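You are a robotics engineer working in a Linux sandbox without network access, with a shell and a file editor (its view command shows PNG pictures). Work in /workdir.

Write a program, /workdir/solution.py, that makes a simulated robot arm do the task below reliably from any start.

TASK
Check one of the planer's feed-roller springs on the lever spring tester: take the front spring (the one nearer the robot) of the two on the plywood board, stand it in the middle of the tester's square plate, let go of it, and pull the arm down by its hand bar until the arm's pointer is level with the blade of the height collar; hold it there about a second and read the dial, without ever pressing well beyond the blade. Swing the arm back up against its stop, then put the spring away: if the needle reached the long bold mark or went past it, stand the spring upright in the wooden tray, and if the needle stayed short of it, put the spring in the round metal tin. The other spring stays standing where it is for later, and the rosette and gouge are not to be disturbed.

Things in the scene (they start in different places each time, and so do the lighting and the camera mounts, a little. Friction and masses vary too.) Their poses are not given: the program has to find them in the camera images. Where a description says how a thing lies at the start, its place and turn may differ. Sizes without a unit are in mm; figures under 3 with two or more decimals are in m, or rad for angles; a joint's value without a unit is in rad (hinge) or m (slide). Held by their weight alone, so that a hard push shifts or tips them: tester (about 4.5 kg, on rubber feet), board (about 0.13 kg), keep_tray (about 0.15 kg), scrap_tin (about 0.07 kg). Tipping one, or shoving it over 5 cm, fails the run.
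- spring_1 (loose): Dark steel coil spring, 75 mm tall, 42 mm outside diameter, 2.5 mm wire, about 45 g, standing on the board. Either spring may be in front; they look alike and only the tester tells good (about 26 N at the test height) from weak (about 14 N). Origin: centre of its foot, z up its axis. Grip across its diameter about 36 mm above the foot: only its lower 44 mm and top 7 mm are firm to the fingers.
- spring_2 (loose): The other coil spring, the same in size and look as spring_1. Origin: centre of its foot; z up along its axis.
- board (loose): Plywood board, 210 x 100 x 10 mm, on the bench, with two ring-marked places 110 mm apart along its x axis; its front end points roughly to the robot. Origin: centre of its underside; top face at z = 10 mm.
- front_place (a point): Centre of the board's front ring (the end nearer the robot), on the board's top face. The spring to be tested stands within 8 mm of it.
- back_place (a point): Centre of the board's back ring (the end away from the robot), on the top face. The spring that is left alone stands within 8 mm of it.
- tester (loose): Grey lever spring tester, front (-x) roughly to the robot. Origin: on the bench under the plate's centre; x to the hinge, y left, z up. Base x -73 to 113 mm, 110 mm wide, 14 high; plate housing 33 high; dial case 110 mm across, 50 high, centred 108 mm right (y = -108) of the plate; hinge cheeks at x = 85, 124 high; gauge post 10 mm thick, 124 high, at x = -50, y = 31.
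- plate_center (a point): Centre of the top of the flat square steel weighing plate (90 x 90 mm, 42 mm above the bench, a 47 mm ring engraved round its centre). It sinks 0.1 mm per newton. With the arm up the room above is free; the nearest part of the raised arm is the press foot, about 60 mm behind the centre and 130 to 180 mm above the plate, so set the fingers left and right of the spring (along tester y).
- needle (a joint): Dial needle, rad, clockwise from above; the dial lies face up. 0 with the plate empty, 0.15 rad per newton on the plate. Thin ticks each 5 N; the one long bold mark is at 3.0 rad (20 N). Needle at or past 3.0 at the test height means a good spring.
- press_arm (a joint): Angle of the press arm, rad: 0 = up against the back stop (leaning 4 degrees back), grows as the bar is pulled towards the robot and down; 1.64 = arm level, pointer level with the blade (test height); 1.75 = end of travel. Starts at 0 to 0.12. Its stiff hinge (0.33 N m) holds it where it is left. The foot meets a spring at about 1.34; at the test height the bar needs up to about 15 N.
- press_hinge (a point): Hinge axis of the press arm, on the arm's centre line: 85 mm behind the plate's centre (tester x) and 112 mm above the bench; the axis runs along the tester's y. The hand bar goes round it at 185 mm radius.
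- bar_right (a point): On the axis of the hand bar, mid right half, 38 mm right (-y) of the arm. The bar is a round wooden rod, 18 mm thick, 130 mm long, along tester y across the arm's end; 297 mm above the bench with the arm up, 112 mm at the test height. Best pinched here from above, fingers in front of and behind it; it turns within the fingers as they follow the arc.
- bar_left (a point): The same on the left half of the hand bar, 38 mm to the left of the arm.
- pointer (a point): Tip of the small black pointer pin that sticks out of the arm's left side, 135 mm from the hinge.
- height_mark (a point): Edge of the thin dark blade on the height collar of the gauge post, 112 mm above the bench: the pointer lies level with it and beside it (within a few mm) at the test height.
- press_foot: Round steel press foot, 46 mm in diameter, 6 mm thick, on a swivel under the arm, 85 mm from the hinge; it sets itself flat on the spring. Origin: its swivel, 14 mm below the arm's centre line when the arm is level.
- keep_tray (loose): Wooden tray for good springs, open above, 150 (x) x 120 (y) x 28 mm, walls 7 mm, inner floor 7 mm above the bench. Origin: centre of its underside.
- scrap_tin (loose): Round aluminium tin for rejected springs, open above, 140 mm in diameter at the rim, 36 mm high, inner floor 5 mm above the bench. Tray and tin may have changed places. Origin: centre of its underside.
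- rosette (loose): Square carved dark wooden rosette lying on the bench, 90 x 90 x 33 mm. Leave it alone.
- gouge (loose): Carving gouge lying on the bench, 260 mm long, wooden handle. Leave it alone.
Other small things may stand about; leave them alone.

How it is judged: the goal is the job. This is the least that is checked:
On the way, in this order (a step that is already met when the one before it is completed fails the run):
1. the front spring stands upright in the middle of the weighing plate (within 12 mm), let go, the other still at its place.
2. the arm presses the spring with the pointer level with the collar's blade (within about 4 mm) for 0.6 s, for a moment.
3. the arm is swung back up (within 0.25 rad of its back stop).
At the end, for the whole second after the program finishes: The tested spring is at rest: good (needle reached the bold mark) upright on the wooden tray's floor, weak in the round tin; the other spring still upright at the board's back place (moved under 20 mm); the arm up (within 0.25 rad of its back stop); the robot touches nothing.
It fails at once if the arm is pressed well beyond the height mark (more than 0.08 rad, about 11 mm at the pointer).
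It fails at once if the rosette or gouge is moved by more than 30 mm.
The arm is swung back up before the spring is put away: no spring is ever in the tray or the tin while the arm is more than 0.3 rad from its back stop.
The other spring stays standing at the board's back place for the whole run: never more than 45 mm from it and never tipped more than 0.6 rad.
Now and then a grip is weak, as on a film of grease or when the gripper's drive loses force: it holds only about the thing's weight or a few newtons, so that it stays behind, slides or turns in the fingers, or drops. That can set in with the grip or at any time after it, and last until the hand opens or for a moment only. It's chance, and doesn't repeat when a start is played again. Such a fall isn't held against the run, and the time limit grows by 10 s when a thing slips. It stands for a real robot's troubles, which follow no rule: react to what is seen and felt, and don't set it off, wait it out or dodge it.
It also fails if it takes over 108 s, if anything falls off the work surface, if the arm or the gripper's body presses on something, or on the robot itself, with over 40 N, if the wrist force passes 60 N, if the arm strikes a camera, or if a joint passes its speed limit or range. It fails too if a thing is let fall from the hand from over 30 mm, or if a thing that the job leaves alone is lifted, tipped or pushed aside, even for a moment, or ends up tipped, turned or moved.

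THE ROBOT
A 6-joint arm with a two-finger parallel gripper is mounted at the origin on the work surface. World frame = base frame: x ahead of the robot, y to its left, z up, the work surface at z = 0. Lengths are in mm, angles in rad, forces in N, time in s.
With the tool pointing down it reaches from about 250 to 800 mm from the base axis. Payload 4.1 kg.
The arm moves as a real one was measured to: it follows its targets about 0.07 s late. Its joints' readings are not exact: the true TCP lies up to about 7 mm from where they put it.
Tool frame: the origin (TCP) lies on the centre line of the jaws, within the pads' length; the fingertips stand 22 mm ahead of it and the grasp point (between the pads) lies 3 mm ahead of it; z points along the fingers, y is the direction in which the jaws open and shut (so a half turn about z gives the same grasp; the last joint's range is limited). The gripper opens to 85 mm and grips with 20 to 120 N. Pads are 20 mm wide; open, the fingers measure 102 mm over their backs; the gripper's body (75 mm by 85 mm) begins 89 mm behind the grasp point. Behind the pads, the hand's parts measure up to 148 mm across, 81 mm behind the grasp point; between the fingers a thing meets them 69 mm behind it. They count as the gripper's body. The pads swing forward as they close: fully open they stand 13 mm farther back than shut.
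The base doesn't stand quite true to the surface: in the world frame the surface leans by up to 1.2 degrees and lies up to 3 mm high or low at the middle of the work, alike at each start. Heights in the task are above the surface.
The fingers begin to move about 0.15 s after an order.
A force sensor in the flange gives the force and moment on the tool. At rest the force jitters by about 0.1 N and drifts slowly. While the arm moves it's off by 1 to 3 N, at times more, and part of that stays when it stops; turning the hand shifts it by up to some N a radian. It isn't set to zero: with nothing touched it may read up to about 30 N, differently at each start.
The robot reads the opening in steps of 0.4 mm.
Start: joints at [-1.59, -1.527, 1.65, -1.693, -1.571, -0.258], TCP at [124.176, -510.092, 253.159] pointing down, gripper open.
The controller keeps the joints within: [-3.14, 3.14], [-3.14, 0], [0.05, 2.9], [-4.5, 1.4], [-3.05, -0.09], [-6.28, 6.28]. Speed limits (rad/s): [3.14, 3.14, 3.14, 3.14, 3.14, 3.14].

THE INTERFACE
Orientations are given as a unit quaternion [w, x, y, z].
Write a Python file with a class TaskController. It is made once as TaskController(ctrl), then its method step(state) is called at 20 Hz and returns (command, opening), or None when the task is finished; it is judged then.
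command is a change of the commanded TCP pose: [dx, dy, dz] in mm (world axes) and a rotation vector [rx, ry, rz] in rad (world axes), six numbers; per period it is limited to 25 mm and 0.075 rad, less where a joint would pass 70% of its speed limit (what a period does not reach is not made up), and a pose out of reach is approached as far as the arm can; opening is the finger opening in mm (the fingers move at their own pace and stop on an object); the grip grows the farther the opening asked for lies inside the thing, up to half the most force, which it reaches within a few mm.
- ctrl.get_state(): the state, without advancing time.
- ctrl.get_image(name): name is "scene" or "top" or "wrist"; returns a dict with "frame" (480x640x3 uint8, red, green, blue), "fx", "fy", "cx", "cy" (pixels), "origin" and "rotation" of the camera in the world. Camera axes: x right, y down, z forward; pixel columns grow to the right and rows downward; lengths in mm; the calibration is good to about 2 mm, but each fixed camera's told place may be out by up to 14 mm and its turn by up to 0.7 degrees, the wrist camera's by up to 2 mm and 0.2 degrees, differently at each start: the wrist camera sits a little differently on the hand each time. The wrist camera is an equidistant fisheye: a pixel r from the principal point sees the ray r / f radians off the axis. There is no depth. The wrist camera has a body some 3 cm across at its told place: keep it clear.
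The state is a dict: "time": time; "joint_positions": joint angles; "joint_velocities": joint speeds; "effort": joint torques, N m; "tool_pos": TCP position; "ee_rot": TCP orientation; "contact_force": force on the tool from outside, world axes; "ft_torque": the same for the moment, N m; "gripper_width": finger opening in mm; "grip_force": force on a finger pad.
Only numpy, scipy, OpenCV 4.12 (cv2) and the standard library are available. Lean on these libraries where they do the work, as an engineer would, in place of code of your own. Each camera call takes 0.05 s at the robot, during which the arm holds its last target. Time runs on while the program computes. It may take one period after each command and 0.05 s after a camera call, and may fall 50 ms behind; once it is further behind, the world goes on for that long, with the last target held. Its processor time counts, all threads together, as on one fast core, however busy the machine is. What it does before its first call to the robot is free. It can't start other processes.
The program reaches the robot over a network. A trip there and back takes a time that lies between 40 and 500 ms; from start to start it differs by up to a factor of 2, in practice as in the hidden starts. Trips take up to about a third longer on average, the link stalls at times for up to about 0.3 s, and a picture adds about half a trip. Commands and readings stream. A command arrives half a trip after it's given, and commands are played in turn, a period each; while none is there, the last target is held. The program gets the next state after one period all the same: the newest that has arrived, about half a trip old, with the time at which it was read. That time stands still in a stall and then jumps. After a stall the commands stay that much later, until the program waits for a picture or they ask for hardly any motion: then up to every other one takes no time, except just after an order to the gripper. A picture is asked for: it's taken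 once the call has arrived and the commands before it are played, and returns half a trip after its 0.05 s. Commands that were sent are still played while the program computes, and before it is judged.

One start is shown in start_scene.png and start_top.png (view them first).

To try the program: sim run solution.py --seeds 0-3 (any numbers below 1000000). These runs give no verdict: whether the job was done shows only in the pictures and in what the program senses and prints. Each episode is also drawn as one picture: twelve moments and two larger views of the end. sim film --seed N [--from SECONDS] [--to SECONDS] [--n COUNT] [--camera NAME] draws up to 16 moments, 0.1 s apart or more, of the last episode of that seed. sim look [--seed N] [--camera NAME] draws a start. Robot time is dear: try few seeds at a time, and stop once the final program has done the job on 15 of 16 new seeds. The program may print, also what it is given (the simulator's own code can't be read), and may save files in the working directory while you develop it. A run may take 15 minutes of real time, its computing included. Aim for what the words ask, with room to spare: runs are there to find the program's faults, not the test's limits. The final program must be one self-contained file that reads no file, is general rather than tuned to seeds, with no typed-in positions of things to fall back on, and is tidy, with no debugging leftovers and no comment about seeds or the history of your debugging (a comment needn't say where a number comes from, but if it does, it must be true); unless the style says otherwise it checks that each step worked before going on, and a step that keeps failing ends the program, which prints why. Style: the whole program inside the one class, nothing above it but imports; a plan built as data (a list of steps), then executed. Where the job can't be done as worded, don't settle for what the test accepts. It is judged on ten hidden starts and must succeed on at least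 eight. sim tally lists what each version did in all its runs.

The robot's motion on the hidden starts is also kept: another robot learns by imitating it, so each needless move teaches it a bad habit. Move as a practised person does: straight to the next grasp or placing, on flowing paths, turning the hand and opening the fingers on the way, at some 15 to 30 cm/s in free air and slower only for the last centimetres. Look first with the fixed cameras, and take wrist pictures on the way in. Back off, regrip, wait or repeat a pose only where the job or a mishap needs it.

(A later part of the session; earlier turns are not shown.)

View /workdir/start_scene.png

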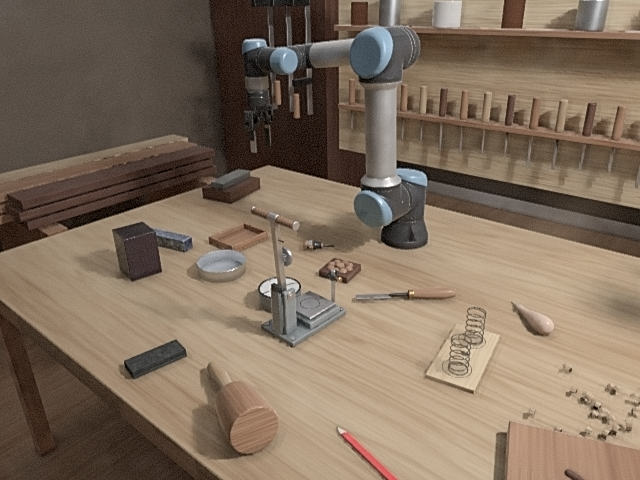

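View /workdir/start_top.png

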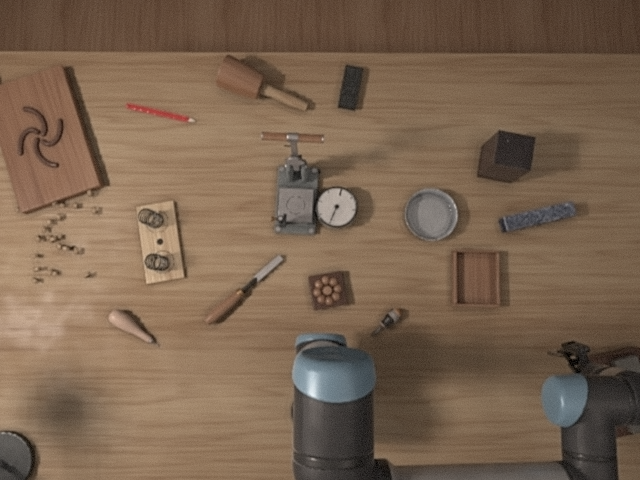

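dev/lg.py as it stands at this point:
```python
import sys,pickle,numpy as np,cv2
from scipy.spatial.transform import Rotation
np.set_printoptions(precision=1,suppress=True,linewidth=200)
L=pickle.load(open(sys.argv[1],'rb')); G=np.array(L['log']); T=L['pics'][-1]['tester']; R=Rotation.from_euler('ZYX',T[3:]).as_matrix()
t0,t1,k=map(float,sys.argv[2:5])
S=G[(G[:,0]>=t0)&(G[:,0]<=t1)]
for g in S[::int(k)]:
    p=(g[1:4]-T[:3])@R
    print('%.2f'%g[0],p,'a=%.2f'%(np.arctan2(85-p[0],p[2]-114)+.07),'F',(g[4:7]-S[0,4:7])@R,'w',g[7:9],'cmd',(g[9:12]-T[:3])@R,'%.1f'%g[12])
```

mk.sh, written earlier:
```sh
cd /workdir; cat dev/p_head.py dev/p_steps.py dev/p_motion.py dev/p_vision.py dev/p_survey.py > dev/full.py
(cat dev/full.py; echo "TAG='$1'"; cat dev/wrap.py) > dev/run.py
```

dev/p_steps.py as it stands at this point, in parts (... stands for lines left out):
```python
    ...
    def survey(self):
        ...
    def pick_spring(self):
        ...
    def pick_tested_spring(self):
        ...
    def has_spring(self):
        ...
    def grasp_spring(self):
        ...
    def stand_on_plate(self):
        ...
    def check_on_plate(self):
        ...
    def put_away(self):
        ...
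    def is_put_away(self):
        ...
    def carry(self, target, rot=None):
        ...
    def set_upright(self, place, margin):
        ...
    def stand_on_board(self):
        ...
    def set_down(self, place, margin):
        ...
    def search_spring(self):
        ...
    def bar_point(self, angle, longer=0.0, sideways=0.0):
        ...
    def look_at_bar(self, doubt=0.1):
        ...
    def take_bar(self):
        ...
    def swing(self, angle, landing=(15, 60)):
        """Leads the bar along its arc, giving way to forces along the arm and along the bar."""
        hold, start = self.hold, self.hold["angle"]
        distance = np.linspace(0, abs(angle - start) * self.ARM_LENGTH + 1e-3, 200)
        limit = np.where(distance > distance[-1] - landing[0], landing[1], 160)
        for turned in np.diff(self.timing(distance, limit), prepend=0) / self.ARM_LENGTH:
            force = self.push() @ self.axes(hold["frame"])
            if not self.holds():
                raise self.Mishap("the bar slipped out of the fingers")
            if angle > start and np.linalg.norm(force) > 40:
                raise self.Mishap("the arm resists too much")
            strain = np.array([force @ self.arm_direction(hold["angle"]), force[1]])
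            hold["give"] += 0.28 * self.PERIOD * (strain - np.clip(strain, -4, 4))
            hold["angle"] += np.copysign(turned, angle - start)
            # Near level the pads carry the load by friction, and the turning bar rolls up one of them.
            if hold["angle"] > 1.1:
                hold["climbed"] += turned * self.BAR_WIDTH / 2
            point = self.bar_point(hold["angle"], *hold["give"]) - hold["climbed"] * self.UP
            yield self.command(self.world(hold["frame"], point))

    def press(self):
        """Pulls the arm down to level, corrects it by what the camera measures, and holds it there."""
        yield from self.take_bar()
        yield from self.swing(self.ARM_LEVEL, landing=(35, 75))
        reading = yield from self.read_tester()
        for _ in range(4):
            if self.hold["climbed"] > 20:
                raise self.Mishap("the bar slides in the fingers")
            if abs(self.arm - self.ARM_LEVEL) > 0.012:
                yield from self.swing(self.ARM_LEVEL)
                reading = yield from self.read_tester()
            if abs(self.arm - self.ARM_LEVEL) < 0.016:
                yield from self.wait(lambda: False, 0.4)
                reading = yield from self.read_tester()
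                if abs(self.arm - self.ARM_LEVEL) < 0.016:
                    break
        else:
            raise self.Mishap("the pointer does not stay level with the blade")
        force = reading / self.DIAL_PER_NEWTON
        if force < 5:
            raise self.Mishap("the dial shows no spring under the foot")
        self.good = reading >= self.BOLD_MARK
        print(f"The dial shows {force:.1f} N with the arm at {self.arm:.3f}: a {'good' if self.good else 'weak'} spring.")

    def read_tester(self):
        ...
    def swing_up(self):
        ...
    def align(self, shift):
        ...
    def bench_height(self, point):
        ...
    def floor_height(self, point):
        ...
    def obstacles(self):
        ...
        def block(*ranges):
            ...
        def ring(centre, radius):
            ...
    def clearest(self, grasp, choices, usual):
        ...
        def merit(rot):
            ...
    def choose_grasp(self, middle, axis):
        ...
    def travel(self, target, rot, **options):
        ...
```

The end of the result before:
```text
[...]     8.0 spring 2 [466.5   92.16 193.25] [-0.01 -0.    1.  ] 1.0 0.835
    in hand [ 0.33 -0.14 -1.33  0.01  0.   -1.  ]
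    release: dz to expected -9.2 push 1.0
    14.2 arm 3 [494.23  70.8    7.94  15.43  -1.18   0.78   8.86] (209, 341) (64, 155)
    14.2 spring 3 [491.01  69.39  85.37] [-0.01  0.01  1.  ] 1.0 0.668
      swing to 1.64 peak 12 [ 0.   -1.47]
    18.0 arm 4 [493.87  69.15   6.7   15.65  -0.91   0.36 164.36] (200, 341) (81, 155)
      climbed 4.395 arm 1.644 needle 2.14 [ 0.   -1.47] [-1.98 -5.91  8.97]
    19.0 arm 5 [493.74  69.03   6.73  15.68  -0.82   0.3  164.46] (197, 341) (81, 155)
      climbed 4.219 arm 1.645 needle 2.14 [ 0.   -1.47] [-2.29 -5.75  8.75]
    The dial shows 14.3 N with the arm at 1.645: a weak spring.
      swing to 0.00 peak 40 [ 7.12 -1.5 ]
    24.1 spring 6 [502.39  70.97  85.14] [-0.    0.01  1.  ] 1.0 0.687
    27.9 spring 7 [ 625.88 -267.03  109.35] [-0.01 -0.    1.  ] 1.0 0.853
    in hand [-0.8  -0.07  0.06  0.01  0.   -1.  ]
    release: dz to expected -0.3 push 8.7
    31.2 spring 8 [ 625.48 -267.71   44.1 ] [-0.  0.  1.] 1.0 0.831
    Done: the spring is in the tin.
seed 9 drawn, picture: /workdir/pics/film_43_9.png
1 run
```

```bash
cd /workdir; python3 dev/lg.py data/r_g_87485.pkl 12.7 20.8 2; echo; python3 dev/lg.py data/r_g_68852.pkl 5.5 12.5 4
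```

```text
12.74 [ 84.6 -36.6 342.1] a=0.07 F [0. 0. 0.] w [62.1  0. ] cmd [ 85.5 -37.  333.2] 62.0
12.84 [ 84.6 -36.6 342.1] a=0.07 F [-0.1  0.   0.1] w [62.1  0. ] cmd [ 85.8 -37.3 319.3] 62.0
12.93 [ 84.9 -36.7 340.4] a=0.07 F [-0.1  0.3  1.6] w [62.1  0. ] cmd [ 85.6 -37.5 307.1] 15.5
13.03 [ 85.6 -37.  333.3] a=0.07 F [ 0.2 -0.9  2.2] w [62.1  0. ] cmd [ 85.6 -37.6 300.3] 15.5
13.14 [ 85.8 -37.3 319.3] a=0.07 F [ 0.4 -0.7  0.3] w [62.1  0. ] cmd [ 85.5 -37.6 298.6] 15.5
13.23 [ 85.6 -37.4 308. ] a=0.07 F [ 0.5 -0.7 -0.1] w [61.3  0. ] cmd [ 85.5 -37.6 298.6] 15.5
13.34 [ 85.4 -37.5 300.4] a=0.07 F [ 0.2  0.1 -0. ] w [46.1  0. ] cmd [ 85.5 -37.6 298.6] 15.5
13.43 [ 85.5 -37.6 298.6] a=0.07 F [ 0.3 -0.6 -0.2] w [32.4  0. ] cmd [ 85.5 -37.6 298.6] 15.5
13.54 [ 85.6 -37.6 298.6] a=0.07 F [ 0.3 -0.6  3.5] w [16.8 16.4] cmd [ 84.  -37.6 298.6] 15.5
13.64 [ 85.6 -37.6 298.8] a=0.07 F [ 0.4 -0.2  1.4] w [16.  26.7] cmd [ 76.6 -37.6 298.4] 15.5
13.74 [ 85.6 -37.6 298.8] a=0.07 F [ 0.6 -0.2  1.8] w [16.  26.7] cmd [ 62.7 -37.6 297.3] 15.5
13.85 [ 83.4 -37.6 298.7] a=0.08 F [4.8 0.5 1.7] w [16.  26.7] cmd [ 46.9 -37.6 294.7] 15.5
13.95 [ 75.5 -37.7 298.5] a=0.12 F [ 5.1 -0.5  3.6] w [16.  26.9] cmd [ 31.4 -37.7 290.8] 15.5
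14.04 [ 62.9 -37.8 297.8] a=0.19 F [ 4.7 -1.2  7.8] w [16.  26.8] cmd [ 16.3 -37.7 285.5] 15.5
14.14 [ 47.2 -37.9 295.5] a=0.28 F [ 4.  -2.4  2. ] w [16.  26.4] cmd [  1.7 -37.7 279. ] 15.5
14.24 [ 31.7 -38.  291.5] a=0.36 F [ 3.8 -3.4  3.5] w [16.  26.6] cmd [-12.3 -37.7 271.2] 15.5
14.34 [ 16.5 -38.1 286.2] a=0.45 F [ 4.2 -3.4  5. ] w [16.  26.7] cmd [-25.6 -37.7 262.3] 15.5
14.44 [  1.9 -38.2 279.6] a=0.53 F [ 4.  -4.3  4. ] w [16.  26.6] cmd [-38.  -37.6 252.2] 15.5
14.54 [-12.  -38.3 271.7] a=0.62 F [ 3.5 -4.4  0.9] w [16.  26.4] cmd [-49.5 -37.6 241.1] 15.5
14.65 [-26.3 -38.3 261.9] a=0.72 F [ 3.6 -5.9  4. ] w [16.  26.6] cmd [-60.  -37.7 229.1] 15.5
14.74 [-37.7 -38.4 252.6] a=0.79 F [ 1.5 -6.2  4.8] w [16.  26.5] cmd [-69.5 -37.7 216.1] 15.5
14.85 [-50.1 -38.4 240.5] a=0.89 F [ 2.  -7.   2.4] w [16.  26.4] cmd [-77.8 -37.7 202.1] 15.5
14.94 [-59.7 -38.4 229.3] a=0.97 F [ 1.8 -7.1  3. ] w [16.  26.5] cmd [-84.8 -37.8 186.9] 15.5
15.04 [-69.1 -38.5 216.4] a=1.05 F [ 2.7 -6.5  2.3] w [16.  26.4] cmd [-90.6 -37.8 171.2] 15.5
15.14 [-77.3 -38.5 202.2] a=1.14 F [ 2.1 -5.9  3.6] w [16.  26.5] cmd [-95.  -37.9 155.6] 15.5
15.24 [-84.4 -38.5 187.1] a=1.23 F [ 0.2 -6.5  5.1] w [16.  26.9] cmd [-97.4 -37.9 144.2] 15.5
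15.34 [-90.1 -38.6 171.4] a=1.32 F [ 1.4 -7.2  4.2] w [16.  27.1] cmd [-98.6 -38.  136.2] 15.5
15.44 [-94.4 -38.6 156.2] a=1.41 F [ 1.7 -6.7  4.4] w [16.  27.5] cmd [-99.5 -38.  128.4] 15.5
15.54 [-96.7 -38.7 144.9] a=1.47 F [ 1.8 -7.1  6.4] w [16. 28.] cmd [-100.2  -38.1  120.6] 15.5
15.64 [-97.9 -38.7 136.9] a=1.52 F [ 1.2 -7.6  8.4] w [16.  28.4] cmd [-100.5  -38.1  113.1] 15.5
15.73 [-98.7 -38.7 129.8] a=1.55 F [ 0.4 -6.6 10.6] w [16.  28.7] cmd [-100.5  -38.2  109.2] 15.5
15.84 [-99.3 -38.8 121.4] a=1.60 F [-0.4 -6.  12.9] w [16.  29.1] cmd [-100.5  -38.2  109.2] 15.5
15.94 [-99.6 -38.8 114.4] a=1.64 F [-0.5 -6.1 12.8] w [16.  29.4] cmd [-100.5  -38.2  109.2] 15.5
16.47 [-99.6 -38.8 110.4] a=1.66 F [ 0.2 -6.3 13.5] w [16.  29.6] cmd [-100.5  -38.2  109.2] 15.5
16.57 [-99.6 -38.8 110.4] a=1.66 F [-0.2 -5.8 13.4] w [16.  29.6] cmd [-100.5  -38.2  109.2] 15.5
16.65 [-99.6 -38.8 110.4] a=1.66 F [ 0.1 -6.2 13.5] w [16.  29.6] cmd [-100.5  -38.2  109.2] 15.5
16.76 [-99.6 -38.8 110.4] a=1.66 F [ 0.2 -6.  13.1] w [16.  29.6] cmd [-100.5  -38.2  109.2] 15.5
16.86 [-99.6 -38.8 110.4] a=1.66 F [-0.  -6.  13.1] w [16.  29.6] cmd [-100.5  -38.2  109.2] 15.5
17.37 [-99.6 -38.8 110.4] a=1.66 F [ 0.1 -6.1 13.3] w [16.  29.6] cmd [-100.4  -38.3  113.2] 15.5
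17.46 [-99.6 -38.8 110.4] a=1.66 F [ 0.  -6.1 13.4] w [16.  29.6] cmd [-99.9 -38.4 123.7] 15.5
17.55 [-99.6 -38.9 110.8] a=1.66 F [ 2.1 -6.1  9.7] w [16.  29.3] cmd [-97.9 -38.4 138.4] 15.5
17.66 [-99.6 -38.9 115.9] a=1.63 F [ 1.5 -4.8  7.8] w [16. 29.] cmd [-94.5 -38.5 153.3] 15.5
17.76 [-99.3 -38.9 124.9] a=1.58 F [ 4.5 -5.7  1. ] w [16.  28.6] cmd [-89.8 -38.6 167.8] 15.5
17.86 [-97.6 -38.8 138.8] a=1.51 F [ 1.6 -3.9 -1.4] w [16.  28.5] cmd [-83.8 -38.6 181.9] 15.5
17.95 [-95.  -38.8 152.1] a=1.43 F [-2.8 -2.9 -3.8] w [16.  27.9] cmd [-76.6 -38.7 195.3] 15.5
18.06 [-90.6 -38.7 167.4] a=1.35 F [-9.7 -2.2 -2.1] w [16.  27.6] cmd [-68.2 -38.7 208.9] 15.5
18.15 [-85.9 -38.6 180. ] a=1.27 F [-21.5  -1.6   2.9] w [16.  28.1] cmd [-58.8 -38.7 221.9] 15.5
18.25 [-79.4 -38.6 193.5] a=1.19 F [-26.7  -1.1   6.2] w [16.  28.2] cmd [-48.5 -38.7 234.2] 15.5
18.37 [-69.3 -38.3 209.7] a=1.09 F [-27.4   1.    9.5] w [16. 28.] cmd [-37.1 -38.8 245.7] 15.5
18.46 [-60.7 -38.4 221.9] a=1.00 F [-28.2   1.4  13. ] w [16. 28.] cmd [-24.8 -38.8 256.2] 15.5
18.57 [-49.4 -38.3 235.6] a=0.91 F [-29.9   0.3  17.8] w [16. 28.] cmd [-11.7 -38.8 265.6] 15.5
18.66 [-38.8 -38.3 246.5] a=0.82 F [-29.8   0.5  22.6] w [16.  28.1] cmd [  2.3 -38.8 274.1] 15.5
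18.77 [-25.4 -38.3 258.5] a=0.72 F [-32.8   1.1  30.9] w [16.  28.4] cmd [ 16.9 -38.8 281.4] 15.5
18.86 [-13.2 -38.3 267.9] a=0.64 F [-34.    0.9  38.9] w [16.  28.9] cmd [ 32.1 -38.8 287.7] 15.5
18.96 [  1.2 -38.1 277.2] a=0.54 F [-27.9   2.3  38.1] w [16.  28.6] cmd [ 47.9 -38.8 292.8] 15.5
19.06 [ 16.3 -37.9 284.5] a=0.45 F [-19.4   5.9  28. ] w [16.  27.8] cmd [ 64.2 -38.7 296.1] 15.5
19.16 [ 31.8 -37.7 290.3] a=0.36 F [-13.5   8.3  19.8] w [16.  27.3] cmd [ 79.8 -38.6 297.6] 15.5
19.26 [ 47.8 -37.4 294.5] a=0.27 F [-8.9  8.8 15.9] w [16.  27.4] cmd [ 89.6 -38.4 297.9] 15.5
19.36 [ 64.1 -37.3 297.2] a=0.18 F [-6.7  9.6 10.6] w [16.  27.3] cmd [ 95.1 -38.3 297.9] 15.5
19.46 [ 79.2 -37.2 298.3] a=0.10 F [-4.8  9.   5.8] w [16.  27.1] cmd [ 98.4 -38.1 297.8] 15.5
19.57 [ 89.7 -37.1 298.4] a=0.04 F [-5.3  7.8 10.3] w [16.  27.9] cmd [ 98.4 -38.1 297.8] 15.5
19.66 [ 94.6 -37.  298.3] a=0.02 F [-3.9  7.   9. ] w [16.  27.8] cmd [ 98.4 -38.1 297.8] 15.5
19.76 [ 97.7 -36.9 298.3] a=0.00 F [-3.7  7.7  6.7] w [16.  27.5] cmd [ 98.4 -38.1 297.8] 62.0
19.86 [ 98.  -36.9 298.2] a=-0.00 F [-4.2  7.1  5.9] w [16.  27.6] cmd [ 98.4 -38.1 297.8] 62.0
19.96 [ 98.  -36.9 298.2] a=-0.00 F [-4.   7.5  5.5] w [16.  27.5] cmd [ 98.4 -38.1 297.8] 62.0
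20.06 [ 98.  -36.9 298.2] a=-0.00 F [-2.6  5.9  2.9] w [17.5  7.7] cmd [ 98.4 -38.1 297.8] 62.0
20.15 [ 98.3 -38.  297.9] a=-0.00 F [-0.5 -0.9  0.5] w [30.9  0. ] cmd [ 98.4 -38.1 302. ] 62.0
20.26 [ 98.4 -38.1 297.8] a=-0.00 F [ 0.  -0.8  0.7] w [46.9  0. ] cmd [ 98.4 -38.1 313.2] 62.0
20.36 [ 98.3 -38.1 298.2] a=-0.00 F [ 0.5 -0.1 -0.3] w [61.3  0. ] cmd [ 97.9 -38.1 328.2] 62.0
20.46 [ 98.3 -38.1 302.5] a=-0.00 F [ 0.9 -0.4 -1.3] w [62.1  0. ] cmd [ 88.3 -36.8 339.8] 62.0
20.56 [ 98.3 -38.1 313.6] a=0.00 F [ 1.7 -0.1 -1.5] w [62.1  0. ] cmd [ 68.5 -34.1 346.7] 62.0
20.66 [ 97.1 -38.  328.2] a=0.01 F [ 1.7 -0.2 -0.8] w [62.1  0. ] cmd [ 47.5 -31.4 349.3] 62.0
20.76 [ 87.4 -36.8 339.4] a=0.06 F [ 0.8 -2.5  0.6] w [62.1  0. ] cmd [ 30. -29. 350.] 62.0

5.53 [-302.6  272.    67.3] a=1.76 F [0. 0. 0.] w [62.1  0. ] cmd [-302.7  271.8   45.9] 37.0
5.73 [-302.8  271.7   48.4] a=1.81 F [-0.4 -0.5  0.3] w [62.1  0. ] cmd [-302.7  271.8   45.9] 37.0
5.92 [-302.7  271.8   45.8] a=1.81 F [-1.4 -1.8 10.1] w [41.1 15.1] cmd [-302.7  271.9   47.3] 37.0
6.12 [-302.6  272.    46.1] a=1.81 F [ 0.1 -0.2  4. ] w [40.  60.5] cmd [-302.5  272.2   69.8] 37.0
6.33 [-302.8  271.7   53.5] a=1.80 F [ 0.1 -0.9 -1.4] w [41.5  8.2] cmd [-302.   273.1  120.2] 37.0
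6.53 [-302.4  272.4   86.6] a=1.71 F [-0.3 -0.9 -1. ] w [41.5  8.1] cmd [-285.9  260.1  166.3] 37.0
6.73 [-298.1  270.6  142.5] a=1.57 F [-0.6  0.8  3. ] w [41.5  8.1] cmd [-246.1  225.7  187. ] 37.0
6.92 [-271.5  248.2  177.2] a=1.47 F [-1.3  2.1  2.7] w [41.5  8.1] cmd [-202.6  187.5  190.2] 37.0
7.12 [-231.   212.8  189.3] a=1.41 F [-0.6 -0.1  1.4] w [41.5  8.1] cmd [-159.1  149.2  188.8] 37.0
7.33 [-183.9  171.2  189.7] a=1.37 F [ 0.3 -0.9  0.8] w [41.5  8.1] cmd [-115.6  110.9  187.5] 37.0
7.53 [-141.   133.4  188.2] a=1.32 F [0.3 0.5 1.1] w [41.5  8.1] cmd [-72.   72.6 186.1] 37.0
7.73 [-98.7  96.2 186.9] a=1.26 F [-0.  -0.2  1.8] w [41.5  8.1] cmd [-36.2  41.1 184.9] 37.0
7.92 [-57.8  60.2 185.6] a=1.18 F [ 0.1 -0.5  2.1] w [41.5  8.1] cmd [-22.1  28.7 184.5] 37.0
8.63 [-21.5  28.2 184.5] a=1.06 F [-0.4 -0.1  1. ] w [41.5  8.1] cmd [-16.7  22.4 179.7] 37.0
8.83 [-20.6  27.2 183.7] a=1.06 F [-0.7  0.5  1.5] w [41.5  8.1] cmd [ -3.7   6.6 154.2] 37.0
9.03 [-10.3  15.1 172.8] a=1.09 F [ 0.5 -0.1  2.5] w [41.5  8.1] cmd [ -2.1   3.4 108.2] 37.0
9.23 [ -1.9   4.2 133.4] a=1.42 F [ 0.3 -1.4  1.3] w [41.5  8.1] cmd [-2.3  3.1 87. ] 37.0
9.42 [-2.4  3.2 98.1] a=1.82 F [-1.1 -0.8 -0.1] w [41.5  8.1] cmd [-2.4  3.  81.1] 37.0
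9.63 [-2.4  3.  83.4] a=1.98 F [ 0.3 -0.4  1.6] w [41.5  8.1] cmd [-2.4  3.  79.9] 37.0
9.82 [-2.4  3.  80.5] a=2.01 F [-0.2 -0.4  1.4] w [41.5  8.1] cmd [-2.4  2.9 78.9] 37.0
10.03 [-2.4  3.  79.8] a=2.01 F [-0.1 -0.5  1.4] w [41.5  8.1] cmd [-2.4  2.9 78.2] 37.0
10.23 [-2.4  3.  78.5] a=2.03 F [-0.  -0.4  0.9] w [41.5  8.1] cmd [-2.4  2.9 76.9] 37.0
10.43 [-2.3  2.9 77.8] a=2.03 F [-0.1 -0.4  2.2] w [41.5  8.3] cmd [-2.4  2.9 76.2] 37.0
10.63 [-2.4  2.9 76.8] a=2.04 F [-0.4 -0.5  2.3] w [41.5  8.2] cmd [-2.4  2.9 75.2] 37.0
10.82 [-2.3  2.9 75.9] a=2.05 F [-0.1 -0.6  2.8] w [41.5  8.2] cmd [-2.4  2.9 74.3] 37.0
11.03 [-2.4  2.9 75.1] a=2.06 F [-0.2 -0.9  2.5] w [41.5  8.2] cmd [-2.4  2.9 73.5] 37.0
11.23 [-2.4  2.9 74. ] a=2.07 F [-0.3 -0.9  2.3] w [41.5  8.2] cmd [-2.5  2.8 72.4] 37.0
11.43 [-2.4  2.9 73.2] a=2.08 F [-0.  -0.9  2.9] w [41.5  8.1] cmd [-2.5  2.8 71.6] 37.0
11.62 [-2.4  2.8 72.3] a=2.09 F [-0.1 -0.5  2.5] w [41.5  8. ] cmd [-2.5  2.8 70.7] 37.0
11.82 [-2.4  2.8 71.4] a=2.09 F [-0.3 -0.6  2.7] w [41.5  7.8] cmd [-2.5  2.8 69.8] 37.0
12.03 [-2.4  2.8 70.5] a=2.10 F [-0.3 -0.3  2.9] w [41.5  7.6] cmd [-2.5  2.8 69.5] 62.0
12.22 [-2.4  2.8 69.7] a=2.11 F [-0.2 -0.6  2. ] w [41.5  7.5] cmd [-2.5  2.8 69.5] 62.0
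12.42 [-2.5  2.8 69.6] a=2.11 F [-0.2 -0.4  1.8] w [56.8  0. ] cmd [-2.5  2.7 73.7] 62.0
```

```bash
cd /workdir; python3 - <<'E'
def rep(s,a,b):
    assert a in s,a
    return s.replace(a,b)
s=open('dev/p_steps.py').read()
s=rep(s,'''            # Near level the pads carry the load by friction, and the turning bar rolls up one of them.
            if hold["angle"] > 1.1:
                hold["climbed"] += turned * self.BAR_WIDTH / 2
''','''            # The turning bar rolls on a pad: up it late on the way down, and down it for most of the way up.
            if hold["angle"] > (1.1 if angle > start else 0.45):
                hold["climbed"] += np.copysign(turned, angle - start) * 0.47 * self.BAR_WIDTH
''')
s=rep(s,'''        yield from self.swing(self.ARM_LEVEL, landing''','''        yield from self.swing(self.ARM_LEVEL + 0.004, landing''') if 0 else s
s=rep(s,'''                break
            lead =''','''                break
            if height < target[2] - margin - 3:
                break
            lead =''')
open('dev/p_steps.py','w').write(s)
E
cat > dev/weak.py <<'E'
W=TaskController
class TaskController(W):
    n=0; k=None; on=False
    def step(s,st):
        r=W.step(s,st)
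        if r is None: return r
        if s.k is None and hasattr(s,'name'):
            s.k=int(s.name.split('_')[-1][:-4]); s.when=WHEN[s.k%len(WHEN)]; print('weak plan',s.when)
        if s.k is not None and s.opening==s.BAR_PINCH and st['grip_force']>20:
            s.n+=1
            if s.n==s.when: s.on=True; print('WEAK at',s.hold['angle'])
        if s.opening>30: s.on=False
        return (r[0],17.45) if s.on else r
E
sh dev/mk.sh h; sim run dev/run.py --seeds 13-14 | grep -E "seed|peak|climb|Done|Mish|release|spring [67]|arm 3";  (cat dev/run.py; echo "WHEN=[20,65,20]"; cat dev/weak.py) > dev/rund.py;  sim run dev/rund.py --seeds 15-16; sim run dev/rund.py --seeds 13-13
```

```text
seed 13: ran (30.98 s, 0.86 s of it while the program computed)
  peaks (forces smoothed over 0.04 s; joint_speed as a share of its limit): {'wrist_N': 19.92, 'joint_speed': 0.55}
    release: dz to expected -1.6 push 5.2
    12.6 arm 3 [621.49  -1.61   7.8  -13.42  -0.64   0.99   6.48] (222, 341) (72, 155)
      swing to 1.64 peak 12 [ 0.05 -0.68]
      climbed 3.737 arm 1.645 needle 3.90 [ 0.05 -0.68] [ 1.09 -5.36 13.72]
      climbed 3.723 arm 1.645 needle 3.90 [ 0.05 -0.68] [ 1.13 -5.47 13.75]
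      swing to 0.00 peak 21 [-4.56 -0.2 ]
    22.6 spring 6 [620.89  -1.61  86.34] [-0.   -0.01  1.  ] 1.0 0.741
    26.7 spring 7 [ 342.14 -341.5   106.55] [-0.   -0.01  1.  ] 1.0 0.77
    release: dz to expected 1.2 push 13.9
    Done: the spring is in the tray.
seed 14: ran (29.45 s, 0.91 s of it while the program computed)
  peaks (forces smoothed over 0.04 s; joint_speed as a share of its limit): {'wrist_N': 20.07, 'joint_speed': 0.52}
    release: dz to expected -1.6 push 5.6
    12.3 arm 3 [590.22 -85.77   5.74  -6.64  -0.82   1.     9.06] (202, 341) (61, 155)
      swing to 1.64 peak 15 [ 0.02 -1.28]
      climbed 5.536 arm 1.636 needle 3.81 [ 0.02 -1.28] [-4.49 -6.38 13.49]
      climbed 5.553 arm 1.636 needle 3.81 [ 0.02 -1.28] [-4.58 -6.08 13.29]
      swing to 0.00 peak 21 [-4.25 -0.51]
    21.9 spring 6 [588.49 -88.68  84.73] [-0.01  0.01  1.  ] 1.0 0.748
    25.2 spring 7 [ 525.16 -383.14  109.98] [-0.01  0.    1.  ] 1.0 0.811
    release: dz to expected 0.6 push 5.9
    Done: the spring is in the tray.
seed 13 drawn, picture: /workdir/pics/film_45_13.png
seed 14 drawn, picture: /workdir/pics/film_45_14.png
seed 15: ran (32.03 s, 0.99 s of it while the program computed)
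  peaks (forces smoothed over 0.04 s; joint_speed as a share of its limit): {'wrist_N': 18.03, 'joint_speed': 0.52}
  printed:
    /workdir/data/r_h_65140.pkl
    {'tester': 3.9, 'tin': 1.6, 'tray': 2.2, 'board': 2.6, 'front spring': 3.6, 'back spring': 2.4}
    weak plan 65
    4.6 spring 1 [364.94 375.71  55.71] [-0.01 -0.01  1.  ] 1.0 0.833
    8.2 tester 2 [470.3  100.85   7.8  -11.11  -0.93   0.85] (162, 186)
    8.2 spring 2 [457.09 128.75 193.37] [-0.01 -0.    1.  ] 1.0 0.841
    in hand [ 0.03 -2.73 -0.08  0.01 -0.   -1.  ]
    release: dz to expected -1.8 push 7.3
    12.8 arm 3 [475.12 103.61   7.78 -11.12  -0.78   0.89   1.8 ] (207, 341) (57, 155)
    12.8 spring 3 [473.74 101.47  88.06] [-0.01  0.01  1.  ] 1.0 0.735
      swing to 1.64 peak 17 [ 0.7  -1.23]
    16.7 arm 4 [473.66 102.01   8.09 -11.01  -0.82   1.08 162.53] (203, 341) (80, 155)
      climbed 7.352 arm 1.625 needle 3.68 [ 0.7  -1.23] [-8.92 -5.86 13.78]
      swing to 1.64 peak 17 [ 0.91 -1.3 ]
    17.4 arm 5 [473.62 102.01   8.09 -11.02  -0.82   1.06 164.11] (196, 341) (79, 155)
      climbed 7.281 arm 1.641 needle 3.87 [ 0.91 -1.3 ] [-7.47 -5.28 13.95]
    WEAK at 1.6410665257472228
    18.3 arm 6 [473.6  102.01   8.03 -11.01  -0.84   1.04 164.05] (200, 341) (82, 155)
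      climbed 7.389 arm 1.640 needle 3.87 [ 0.91 -1.3 ] [-4.81 -4.97  9.84]
    The dial shows 25.8 N with the arm at 1.640: a good spring.
      swing to 0.00 peak 19 [-1.88 -1.14]
    23.5 spring 7 [466.03 100.34  84.12] [-0.01  0.01  1.  ] 1.0 0.711
    27.5 spring 8 [ 315.69 -339.96  109.36] [-0.01 -0.    1.  ] 1.0 0.81
    in hand [ 0.82 -2.74 -2.2   0.   -0.   -1.  ]
    release: dz to expected 0.9 push 8.8
    30.6 spring 9 [ 317.05 -339.24   43.13] [0. 0. 1.] 1.0 0.793
    Done: the spring is in the tray.
seed 16: ran (31.0 s, 0.9 s of it while the program computed)
  peaks (forces smoothed over 0.04 s; joint_speed as a share of its limit): {'wrist_N': 22.64, 'joint_speed': 0.5}
  printed:
    /workdir/data/r_h_58414.pkl
    {'tester': 4.9, 'tin': 1.8, 'tray': 2.4, 'board': 3.3, 'front spring': 5.5, 'back spring': 3.5}
    weak plan 65
    4.4 spring 1 [379.18 328.64  55.09] [-0.01 -0.01  1.  ] 1.0 0.827
    8.1 tester 2 [586.68  25.75   8.7   -0.02  -0.87   0.88] (159, 186)
    8.1 spring 2 [564.57  50.75 192.51] [-0.01 -0.    1.  ] 1.0 0.841
    in hand [ 0.05 -1.22  0.09  0.01 -0.   -1.  ]
    release: dz to expected -1.9 push 4.9
    12.8 arm 3 [587.36  27.83   8.29   0.08  -1.07   0.62   8.79] (216, 341) (74, 155)
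    12.8 spring 3 [585.36  26.47  89.12] [-0.01  0.    1.  ] 1.0 0.63
      swing to 1.64 peak 12 [ 0.   -0.17]
    16.6 arm 4 [587.67  26.25   8.53  -0.08  -0.91   0.97 164.84] (213, 341) (89, 155)
      climbed 3.210 arm 1.648 needle 4.02 [ 0.   -0.17] [ 0.43 -2.99 14.08]
    17.6 arm 5 [587.67  26.32   8.63  -0.08  -0.88   1.05 164.77] (215, 341) (88, 155)
      climbed 3.348 arm 1.648 needle 4.02 [ 0.   -0.17] [ 0.09 -2.8  14.43]
    The dial shows 26.8 N with the arm at 1.648: a good spring.
    WEAK at 1.4804781734694197
      swing to 0.00 peak 22 [-3.3  -0.12]
    22.7 spring 6 [584.41  24.76  86.42] [-0.    0.01  1.  ] 1.0 0.659
    26.5 spring 7 [ 331.61 -290.45  107.44] [-0.01  0.    1.  ] 1.0 0.786
    in hand [-0.09 -1.27 -0.26  0.01  0.   -1.  ]
    release: dz to expected 0.9 push 10.3
    29.6 spring 8 [ 330.99 -289.93   44.18] [-0. -0.  1.] 1.0 0.837
    Done: the spring is in the tray.
seed 15 drawn, picture: /workdir/pics/film_47_15.png
seed 16 drawn, picture: /workdir/pics/film_47_16.png
2 run
seed 13: ran (31.05 s, 0.9 s of it while the program computed)
  peaks (forces smoothed over 0.04 s; joint_speed as a share of its limit): {'wrist_N': 20.73, 'joint_speed': 0.55}
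  printed:
    /workdir/data/r_h_87485.pkl
    {'tester': 4.3, 'tin': 1.8, 'tray': 2.0, 'board': 3.0, 'front spring': 3.4, 'back spring': 3.2}
    weak plan 20
    4.4 spring 1 [454.51 302.9   54.52] [-0.   -0.01  1.  ] 1.0 0.803
    7.9 tester 2 [621.64  -0.19   8.43 -13.5   -0.53   1.1 ] (159, 186)
    7.9 spring 2 [610.76  27.92 192.91] [-0. -0.  1.] 1.0 0.854
    in hand [ 0.04  0.3  -0.92  0.   -0.   -1.  ]
    release: dz to expected -1.8 push 6.4
    12.6 arm 3 [621.47  -1.53   7.83 -13.43  -0.6    1.05   6.55] (227, 341) (75, 155)
    12.6 spring 3 [620.19  -3.12  89.94] [-0.    0.01  1.  ] 1.0 0.748
    WEAK at 0.8813116616226138
      swing to 1.64 peak 10 [ 0.05 -0.21]
    16.3 arm 4 [622.37  -2.86   8.03 -13.58  -0.74   0.96 164.42] (196, 341) (75, 155)
      climbed 3.809 arm 1.644 needle 3.92 [ 0.05 -0.21] [ 1.63 -4.06 12.27]
    17.2 arm 5 [622.44  -2.9    7.96 -13.61  -0.8    0.91 164.6 ] (194, 341) (73, 155)
      climbed 3.474 arm 1.646 needle 3.92 [ 0.05 -0.21] [ 1.79 -4.16 12.37]
    The dial shows 26.1 N with the arm at 1.646: a good spring.
      swing to 0.00 peak 21 [-2.94 -0.14]
    22.6 spring 6 [620.29  -1.48  86.35] [-0. -0.  1.] 1.0 0.745
    26.7 spring 7 [ 341.8  -341.39  106.58] [-0.   -0.01  1.  ] 1.0 0.765
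    in hand [ 0.1   0.29 -0.24  0.   -0.01 -1.  ]
    release: dz to expected 1.2 push 14.5
    29.6 spring 8 [ 342.09 -343.61   39.77] [ 0.   -0.01  1.  ] 1.0 0.77
    Done: the spring is in the tray.
seed 13 drawn, picture: /workdir/pics/film_48_13.png
1 run
```

```bash
cd /workdir; python3 - <<'E'
s=open('dev/p_steps.py').read()
s=s.replace('''            if hold["angle"] > (1.1 if angle > start else 0.45):''','''            if hold["angle"] > 1.1 if angle > start else 0.55 < hold["angle"] < 1.5:''')
open('dev/p_steps.py','w').write(s)
E
sh dev/mk.sh i; sed -i 's/17.45/18.05/' dev/weak.py; (cat dev/run.py; echo "WHEN=[20,57,20]"; cat dev/weak.py) > dev/rund.py;  sim run dev/rund.py --seeds 13-16
```

```text
seed 13: ran (36.2 s, 1.21 s of it while the program computed)
  peaks (forces smoothed over 0.04 s; joint_speed as a share of its limit): {'wrist_N': 21.21, 'joint_speed': 0.55}
  printed:
    /workdir/data/r_i_87485.pkl
    {'tester': 4.3, 'tin': 1.8, 'tray': 2.0, 'board': 3.0, 'front spring': 3.4, 'back spring': 3.2}
    weak plan 20
    4.4 spring 1 [454.59 302.88  54.34] [-0.   -0.01  1.  ] 1.0 0.802
    8.0 tester 2 [621.67  -0.16   8.49 -13.51  -0.55   1.12] (160, 186)
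    8.0 spring 2 [610.76  27.93 192.94] [-0. -0.  1.] 1.0 0.854
    in hand [ 0.12  0.3  -1.13  0.   -0.   -1.  ]
    release: dz to expected -1.6 push 4.8
    12.5 arm 3 [621.49  -1.46   7.76 -13.48  -0.54   1.13   6.76] (226, 341) (71, 155)
    12.5 spring 3 [620.16  -3.19  89.65] [-0.    0.01  1.  ] 1.0 0.746
    WEAK at 0.8833711061929137
      swing to 1.64 peak 10 [-0.04 -0.18]
    16.2 arm 4 [621.95  -2.83   8.2  -13.5   -0.51   0.95 154.35] (186, 341) (56, 155)
      climbed 22.420 arm 1.544 needle 2.65 [-0.04 -0.18] [ 7.08 -0.5   6.71]
    Mishap in 'press to the blade and read the dial': the bar slides in the fingers.
      swing to 1.30 peak 11 [-0.37 -0.18]
    18.3 arm 5 [621.82  -3.6    7.65 -13.46  -0.73   0.6  129.67] (234, 341) (103, 155)
      swing to 1.64 peak 13 [0. 0.]
    20.6 arm 6 [622.24  -2.93   8.19 -13.53  -0.6    0.98 163.87] (193, 341) (73, 155)
      climbed 3.143 arm 1.639 needle 3.87 [0. 0.] [-2.96  0.11 14.09]
    21.9 arm 7 [622.28  -2.88   8.36 -13.56  -0.59   1.09 163.72] (193, 341) (70, 155)
      climbed 3.432 arm 1.637 needle 3.86 [0. 0.] [-3.05  0.18 13.91]
    The dial shows 25.7 N with the arm at 1.637: a good spring.
      swing to 0.00 peak 17 [2.02 0.03]
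    27.2 spring 8 [620.94  -1.67  86.35] [-0.   -0.01  1.  ] 1.0 0.745
    31.0 spring 9 [ 341.96 -341.53  106.43] [ 0. -0.  1.] 1.0 0.759
    in hand [-0.08  0.14 -0.22 -0.   -0.   -1.  ]
    release: dz to expected -3.0 push 1.6
    34.8 spring 10 [ 341.86 -343.13   40.77] [ 0.   -0.01  1.  ] 1.0 0.796
    Done: the spring is in the tray.
seed 14: ran (33.8 s, 1.18 s of it while the program computed)
  peaks (forces smoothed over 0.04 s; joint_speed as a share of its limit): {'wrist_N': 19.97, 'joint_speed': 0.52}
  printed:
    /workdir/data/r_i_83394.pkl
    {'tester': 5.8, 'tin': 1.9, 'tray': 2.1, 'board': 3.7, 'front spring': 4.5, 'back spring': 4.2}
    weak plan 20
    4.2 spring 1 [374.81 274.64  53.73] [-0.   -0.01  1.  ] 1.0 0.852
    7.8 tester 2 [589.04 -86.74   7.23  -6.63  -0.63   0.92] (161, 186)
    7.8 spring 2 [574.2  -55.52 191.73] [-0.01 -0.    1.  ] 1.0 0.889
    in hand [-0.15 -0.46 -0.56  0.01 -0.   -1.  ]
    release: dz to expected -1.6 push 6.1
    12.2 arm 3 [590.11 -85.75   5.76  -6.59  -0.77   1.01   9.16] (203, 341) (61, 155)
    12.2 spring 3 [589.07 -88.02  88.07] [-0.01  0.01  1.  ] 1.0 0.74
    WEAK at 0.8642072968552218
      swing to 1.64 peak 9 [-0.06 -0.19]
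    15.9 arm 4 [589.78 -87.54   6.38  -6.58  -0.72   0.7  152.29] (200, 341) (66, 155)
      climbed 26.392 arm 1.523 needle 2.34 [-0.06 -0.19] [ 6.05 -0.67  5.98]
    Mishap in 'press to the blade and read the dial': the bar slides in the fingers.
      swing to 1.30 peak 16 [-0.52 -0.19]
    17.9 arm 5 [589.9  -88.03   6.81  -6.61  -0.73   0.52 130.44] (247, 341) (124, 155)
      swing to 1.64 peak 12 [0. 0.]
    20.2 arm 6 [590.33 -87.65   6.34  -6.7   -0.92   0.75 163.67] (197, 341) (73, 155)
      climbed 3.460 arm 1.637 needle 3.84 [0. 0.] [-4.34  0.45 14.21]
    21.1 arm 7 [590.38 -87.64   6.28  -6.7   -0.95   0.75 163.61] (195, 341) (72, 155)
      climbed 3.568 arm 1.636 needle 3.84 [0. 0.] [-4.17  0.88 14.02]
    The dial shows 25.6 N with the arm at 1.636: a good spring.
      swing to 0.00 peak 20 [2.32 0.36]
    26.1 spring 8 [588.33 -88.69  85.88] [-0.01  0.01  1.  ] 1.0 0.753
    29.5 spring 9 [ 525.29 -383.21  108.74] [-0. -0.  1.] 1.0 0.805
    in hand [-0.23 -0.45  0.5   0.   -0.   -1.  ]
    release: dz to expected 0.6 push 6.3
    32.4 spring 10 [ 525.82 -384.11   42.72] [ 0.   -0.01  1.  ] 1.0 0.778
    Done: the spring is in the tray.
seed 15: ran (37.74 s, 1.37 s of it while the program computed)
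  peaks (forces smoothed over 0.04 s; joint_speed as a share of its limit): {'wrist_N': 20.68, 'joint_speed': 0.52}
  printed:
    /workdir/data/r_i_65140.pkl
    {'tester': 3.9, 'tin': 1.6, 'tray': 2.2, 'board': 2.6, 'front spring': 3.6, 'back spring': 2.4}
    weak plan 57
    4.6 spring 1 [364.91 375.71  55.95] [-0.01 -0.    1.  ] 1.0 0.834
    8.2 tester 2 [470.32 100.76   7.61 -11.11  -0.92   0.79] (160, 186)
    8.2 spring 2 [457.1  128.74 193.28] [-0.01 -0.    1.  ] 1.0 0.842
    in hand [-0.   -2.73  0.25  0.01 -0.   -1.  ]
    release: dz to expected -1.6 push 6.6
    12.8 arm 3 [475.25 103.69   8.06 -11.15  -0.8    0.93   1.77] (200, 341) (52, 155)
    12.8 spring 3 [473.54 101.89  86.39] [-0.01  0.01  1.  ] 1.0 0.732
      swing to 1.64 peak 17 [ 0.66 -1.36]
    16.7 arm 4 [473.71 102.01   8.17 -11.04  -0.79   1.12 162.49] (196, 341) (76, 155)
      climbed 7.430 arm 1.625 needle 3.68 [ 0.66 -1.36] [-9.37 -6.05 13.6 ]
      swing to 1.64 peak 18 [ 0.89 -1.45]
    17.4 arm 5 [473.62 102.02   8.15 -11.03  -0.79   1.09 164.08] (192, 341) (78, 155)
      climbed 7.414 arm 1.641 needle 3.87 [ 0.89 -1.45] [-7.86 -5.17 13.98]
    WEAK at 1.6407837455850964
    18.4 arm 6 [473.43 101.91   7.94 -11.07  -0.73   0.98 152.31] (182, 341) (60, 155)
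      climbed 29.176 arm 1.523 needle 2.26 [ 0.89 -1.45] [ 3.98 -0.52  4.35]
    Mishap in 'press to the blade and read the dial': the bar slides in the fingers.
      swing to 1.30 peak 18 [ 0.46 -1.45]
    20.5 arm 7 [472.58 102.15   8.98 -10.96  -0.73   0.94 130.7 ] (245, 341) (118, 155)
      swing to 1.64 peak 13 [0.01 0.  ]
    22.9 arm 8 [472.5  102.18   8.17 -10.87  -0.75   1.11 163.6 ] (207, 341) (85, 155)
      climbed 3.554 arm 1.636 needle 3.82 [0.01 0.  ] [-6.11 -3.19 13.99]
    23.9 arm 9 [472.49 102.21   8.19 -10.87  -0.74   1.13 163.58] (207, 341) (86, 155)
      climbed 3.601 arm 1.636 needle 3.82 [0.01 0.  ] [-6.34 -3.2  14.05]
    The dial shows 25.5 N with the arm at 1.636: a good spring.
      swing to 0.00 peak 19 [1.27 0.68]
    29.2 spring 10 [469.9   99.49  84.21] [-0.01  0.01  1.  ] 1.0 0.674
    33.2 spring 11 [ 315.82 -339.97  109.51] [-0.01 -0.    1.  ] 1.0 0.808
    in hand [ 0.75 -2.75 -2.06  0.01 -0.   -1.  ]
    release: dz to expected 0.5 push 6.9
    36.3 spring 12 [ 317.06 -339.27   42.98] [0. 0. 1.] 1.0 0.786
    Done: the spring is in the tray.
seed 16: ran (31.13 s, 0.92 s of it while the program computed)
  peaks (forces smoothed over 0.04 s; joint_speed as a share of its limit): {'wrist_N': 25.34, 'joint_speed': 0.5}
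  printed:
    /workdir/data/r_i_58414.pkl
    {'tester': 4.9, 'tin': 1.8, 'tray': 2.4, 'board': 3.3, 'front spring': 5.5, 'back spring': 3.5}
    weak plan 57
    4.4 spring 1 [379.24 328.64  55.15] [-0.01 -0.01  1.  ] 1.0 0.827
    8.0 tester 2 [586.67  25.77   8.78  -0.02  -0.87   0.88] (159, 186)
    8.0 spring 2 [564.54  50.79 192.63] [-0.01 -0.    1.  ] 1.0 0.841
    in hand [ 0.13 -1.16  0.03  0.01 -0.   -1.  ]
    release: dz to expected -3.0 push 2.4
    12.9 arm 3 [587.45  27.87   8.12   0.05  -1.13   0.62   8.7 ] (216, 341) (71, 155)
    12.9 spring 3 [584.72  27.12  86.62] [-0.01  0.    1.  ] 1.0 0.643
      swing to 1.64 peak 11 [ 0.  -0.4]
    16.7 arm 4 [587.66  26.2    8.53  -0.08  -0.87   0.95 165.01] (214, 341) (88, 155)
      climbed 2.913 arm 1.650 needle 4.03 [ 0.  -0.4] [-0.11 -3.4  14.06]
    WEAK at 1.6500632120569525
    17.7 arm 5 [587.61  26.18   8.61  -0.08  -0.81   0.94 165.09] (214, 341) (90, 155)
      climbed 2.749 arm 1.651 needle 4.03 [ 0.  -0.4] [ 6.38 -0.8   6.49]
    The dial shows 26.9 N with the arm at 1.651: a good spring.
      swing to 0.00 peak 23 [-3.48 -0.4 ]
    22.9 spring 6 [572.86  24.93  88.63] [-0. -0.  1.] 1.0 0.74
    26.7 spring 7 [ 332.87 -289.9   105.53] [-0.01 -0.    1.  ] 1.0 0.776
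    in hand [-0.95 -1.33  1.94  0.01 -0.   -1.  ]
    release: dz to expected 0.9 push 13.1
    29.7 spring 8 [ 331.37 -289.83   42.88] [-0.  0.  1.] 1.0 0.854
    Done: the spring is in the tray.
seed 13 drawn, picture: /workdir/pics/film_52_13.png
seed 14 drawn, picture: /workdir/pics/film_52_14.png
seed 15 drawn, picture: /workdir/pics/film_52_15.png
seed 16 drawn, picture: /workdir/pics/film_52_16.png
4 run
```

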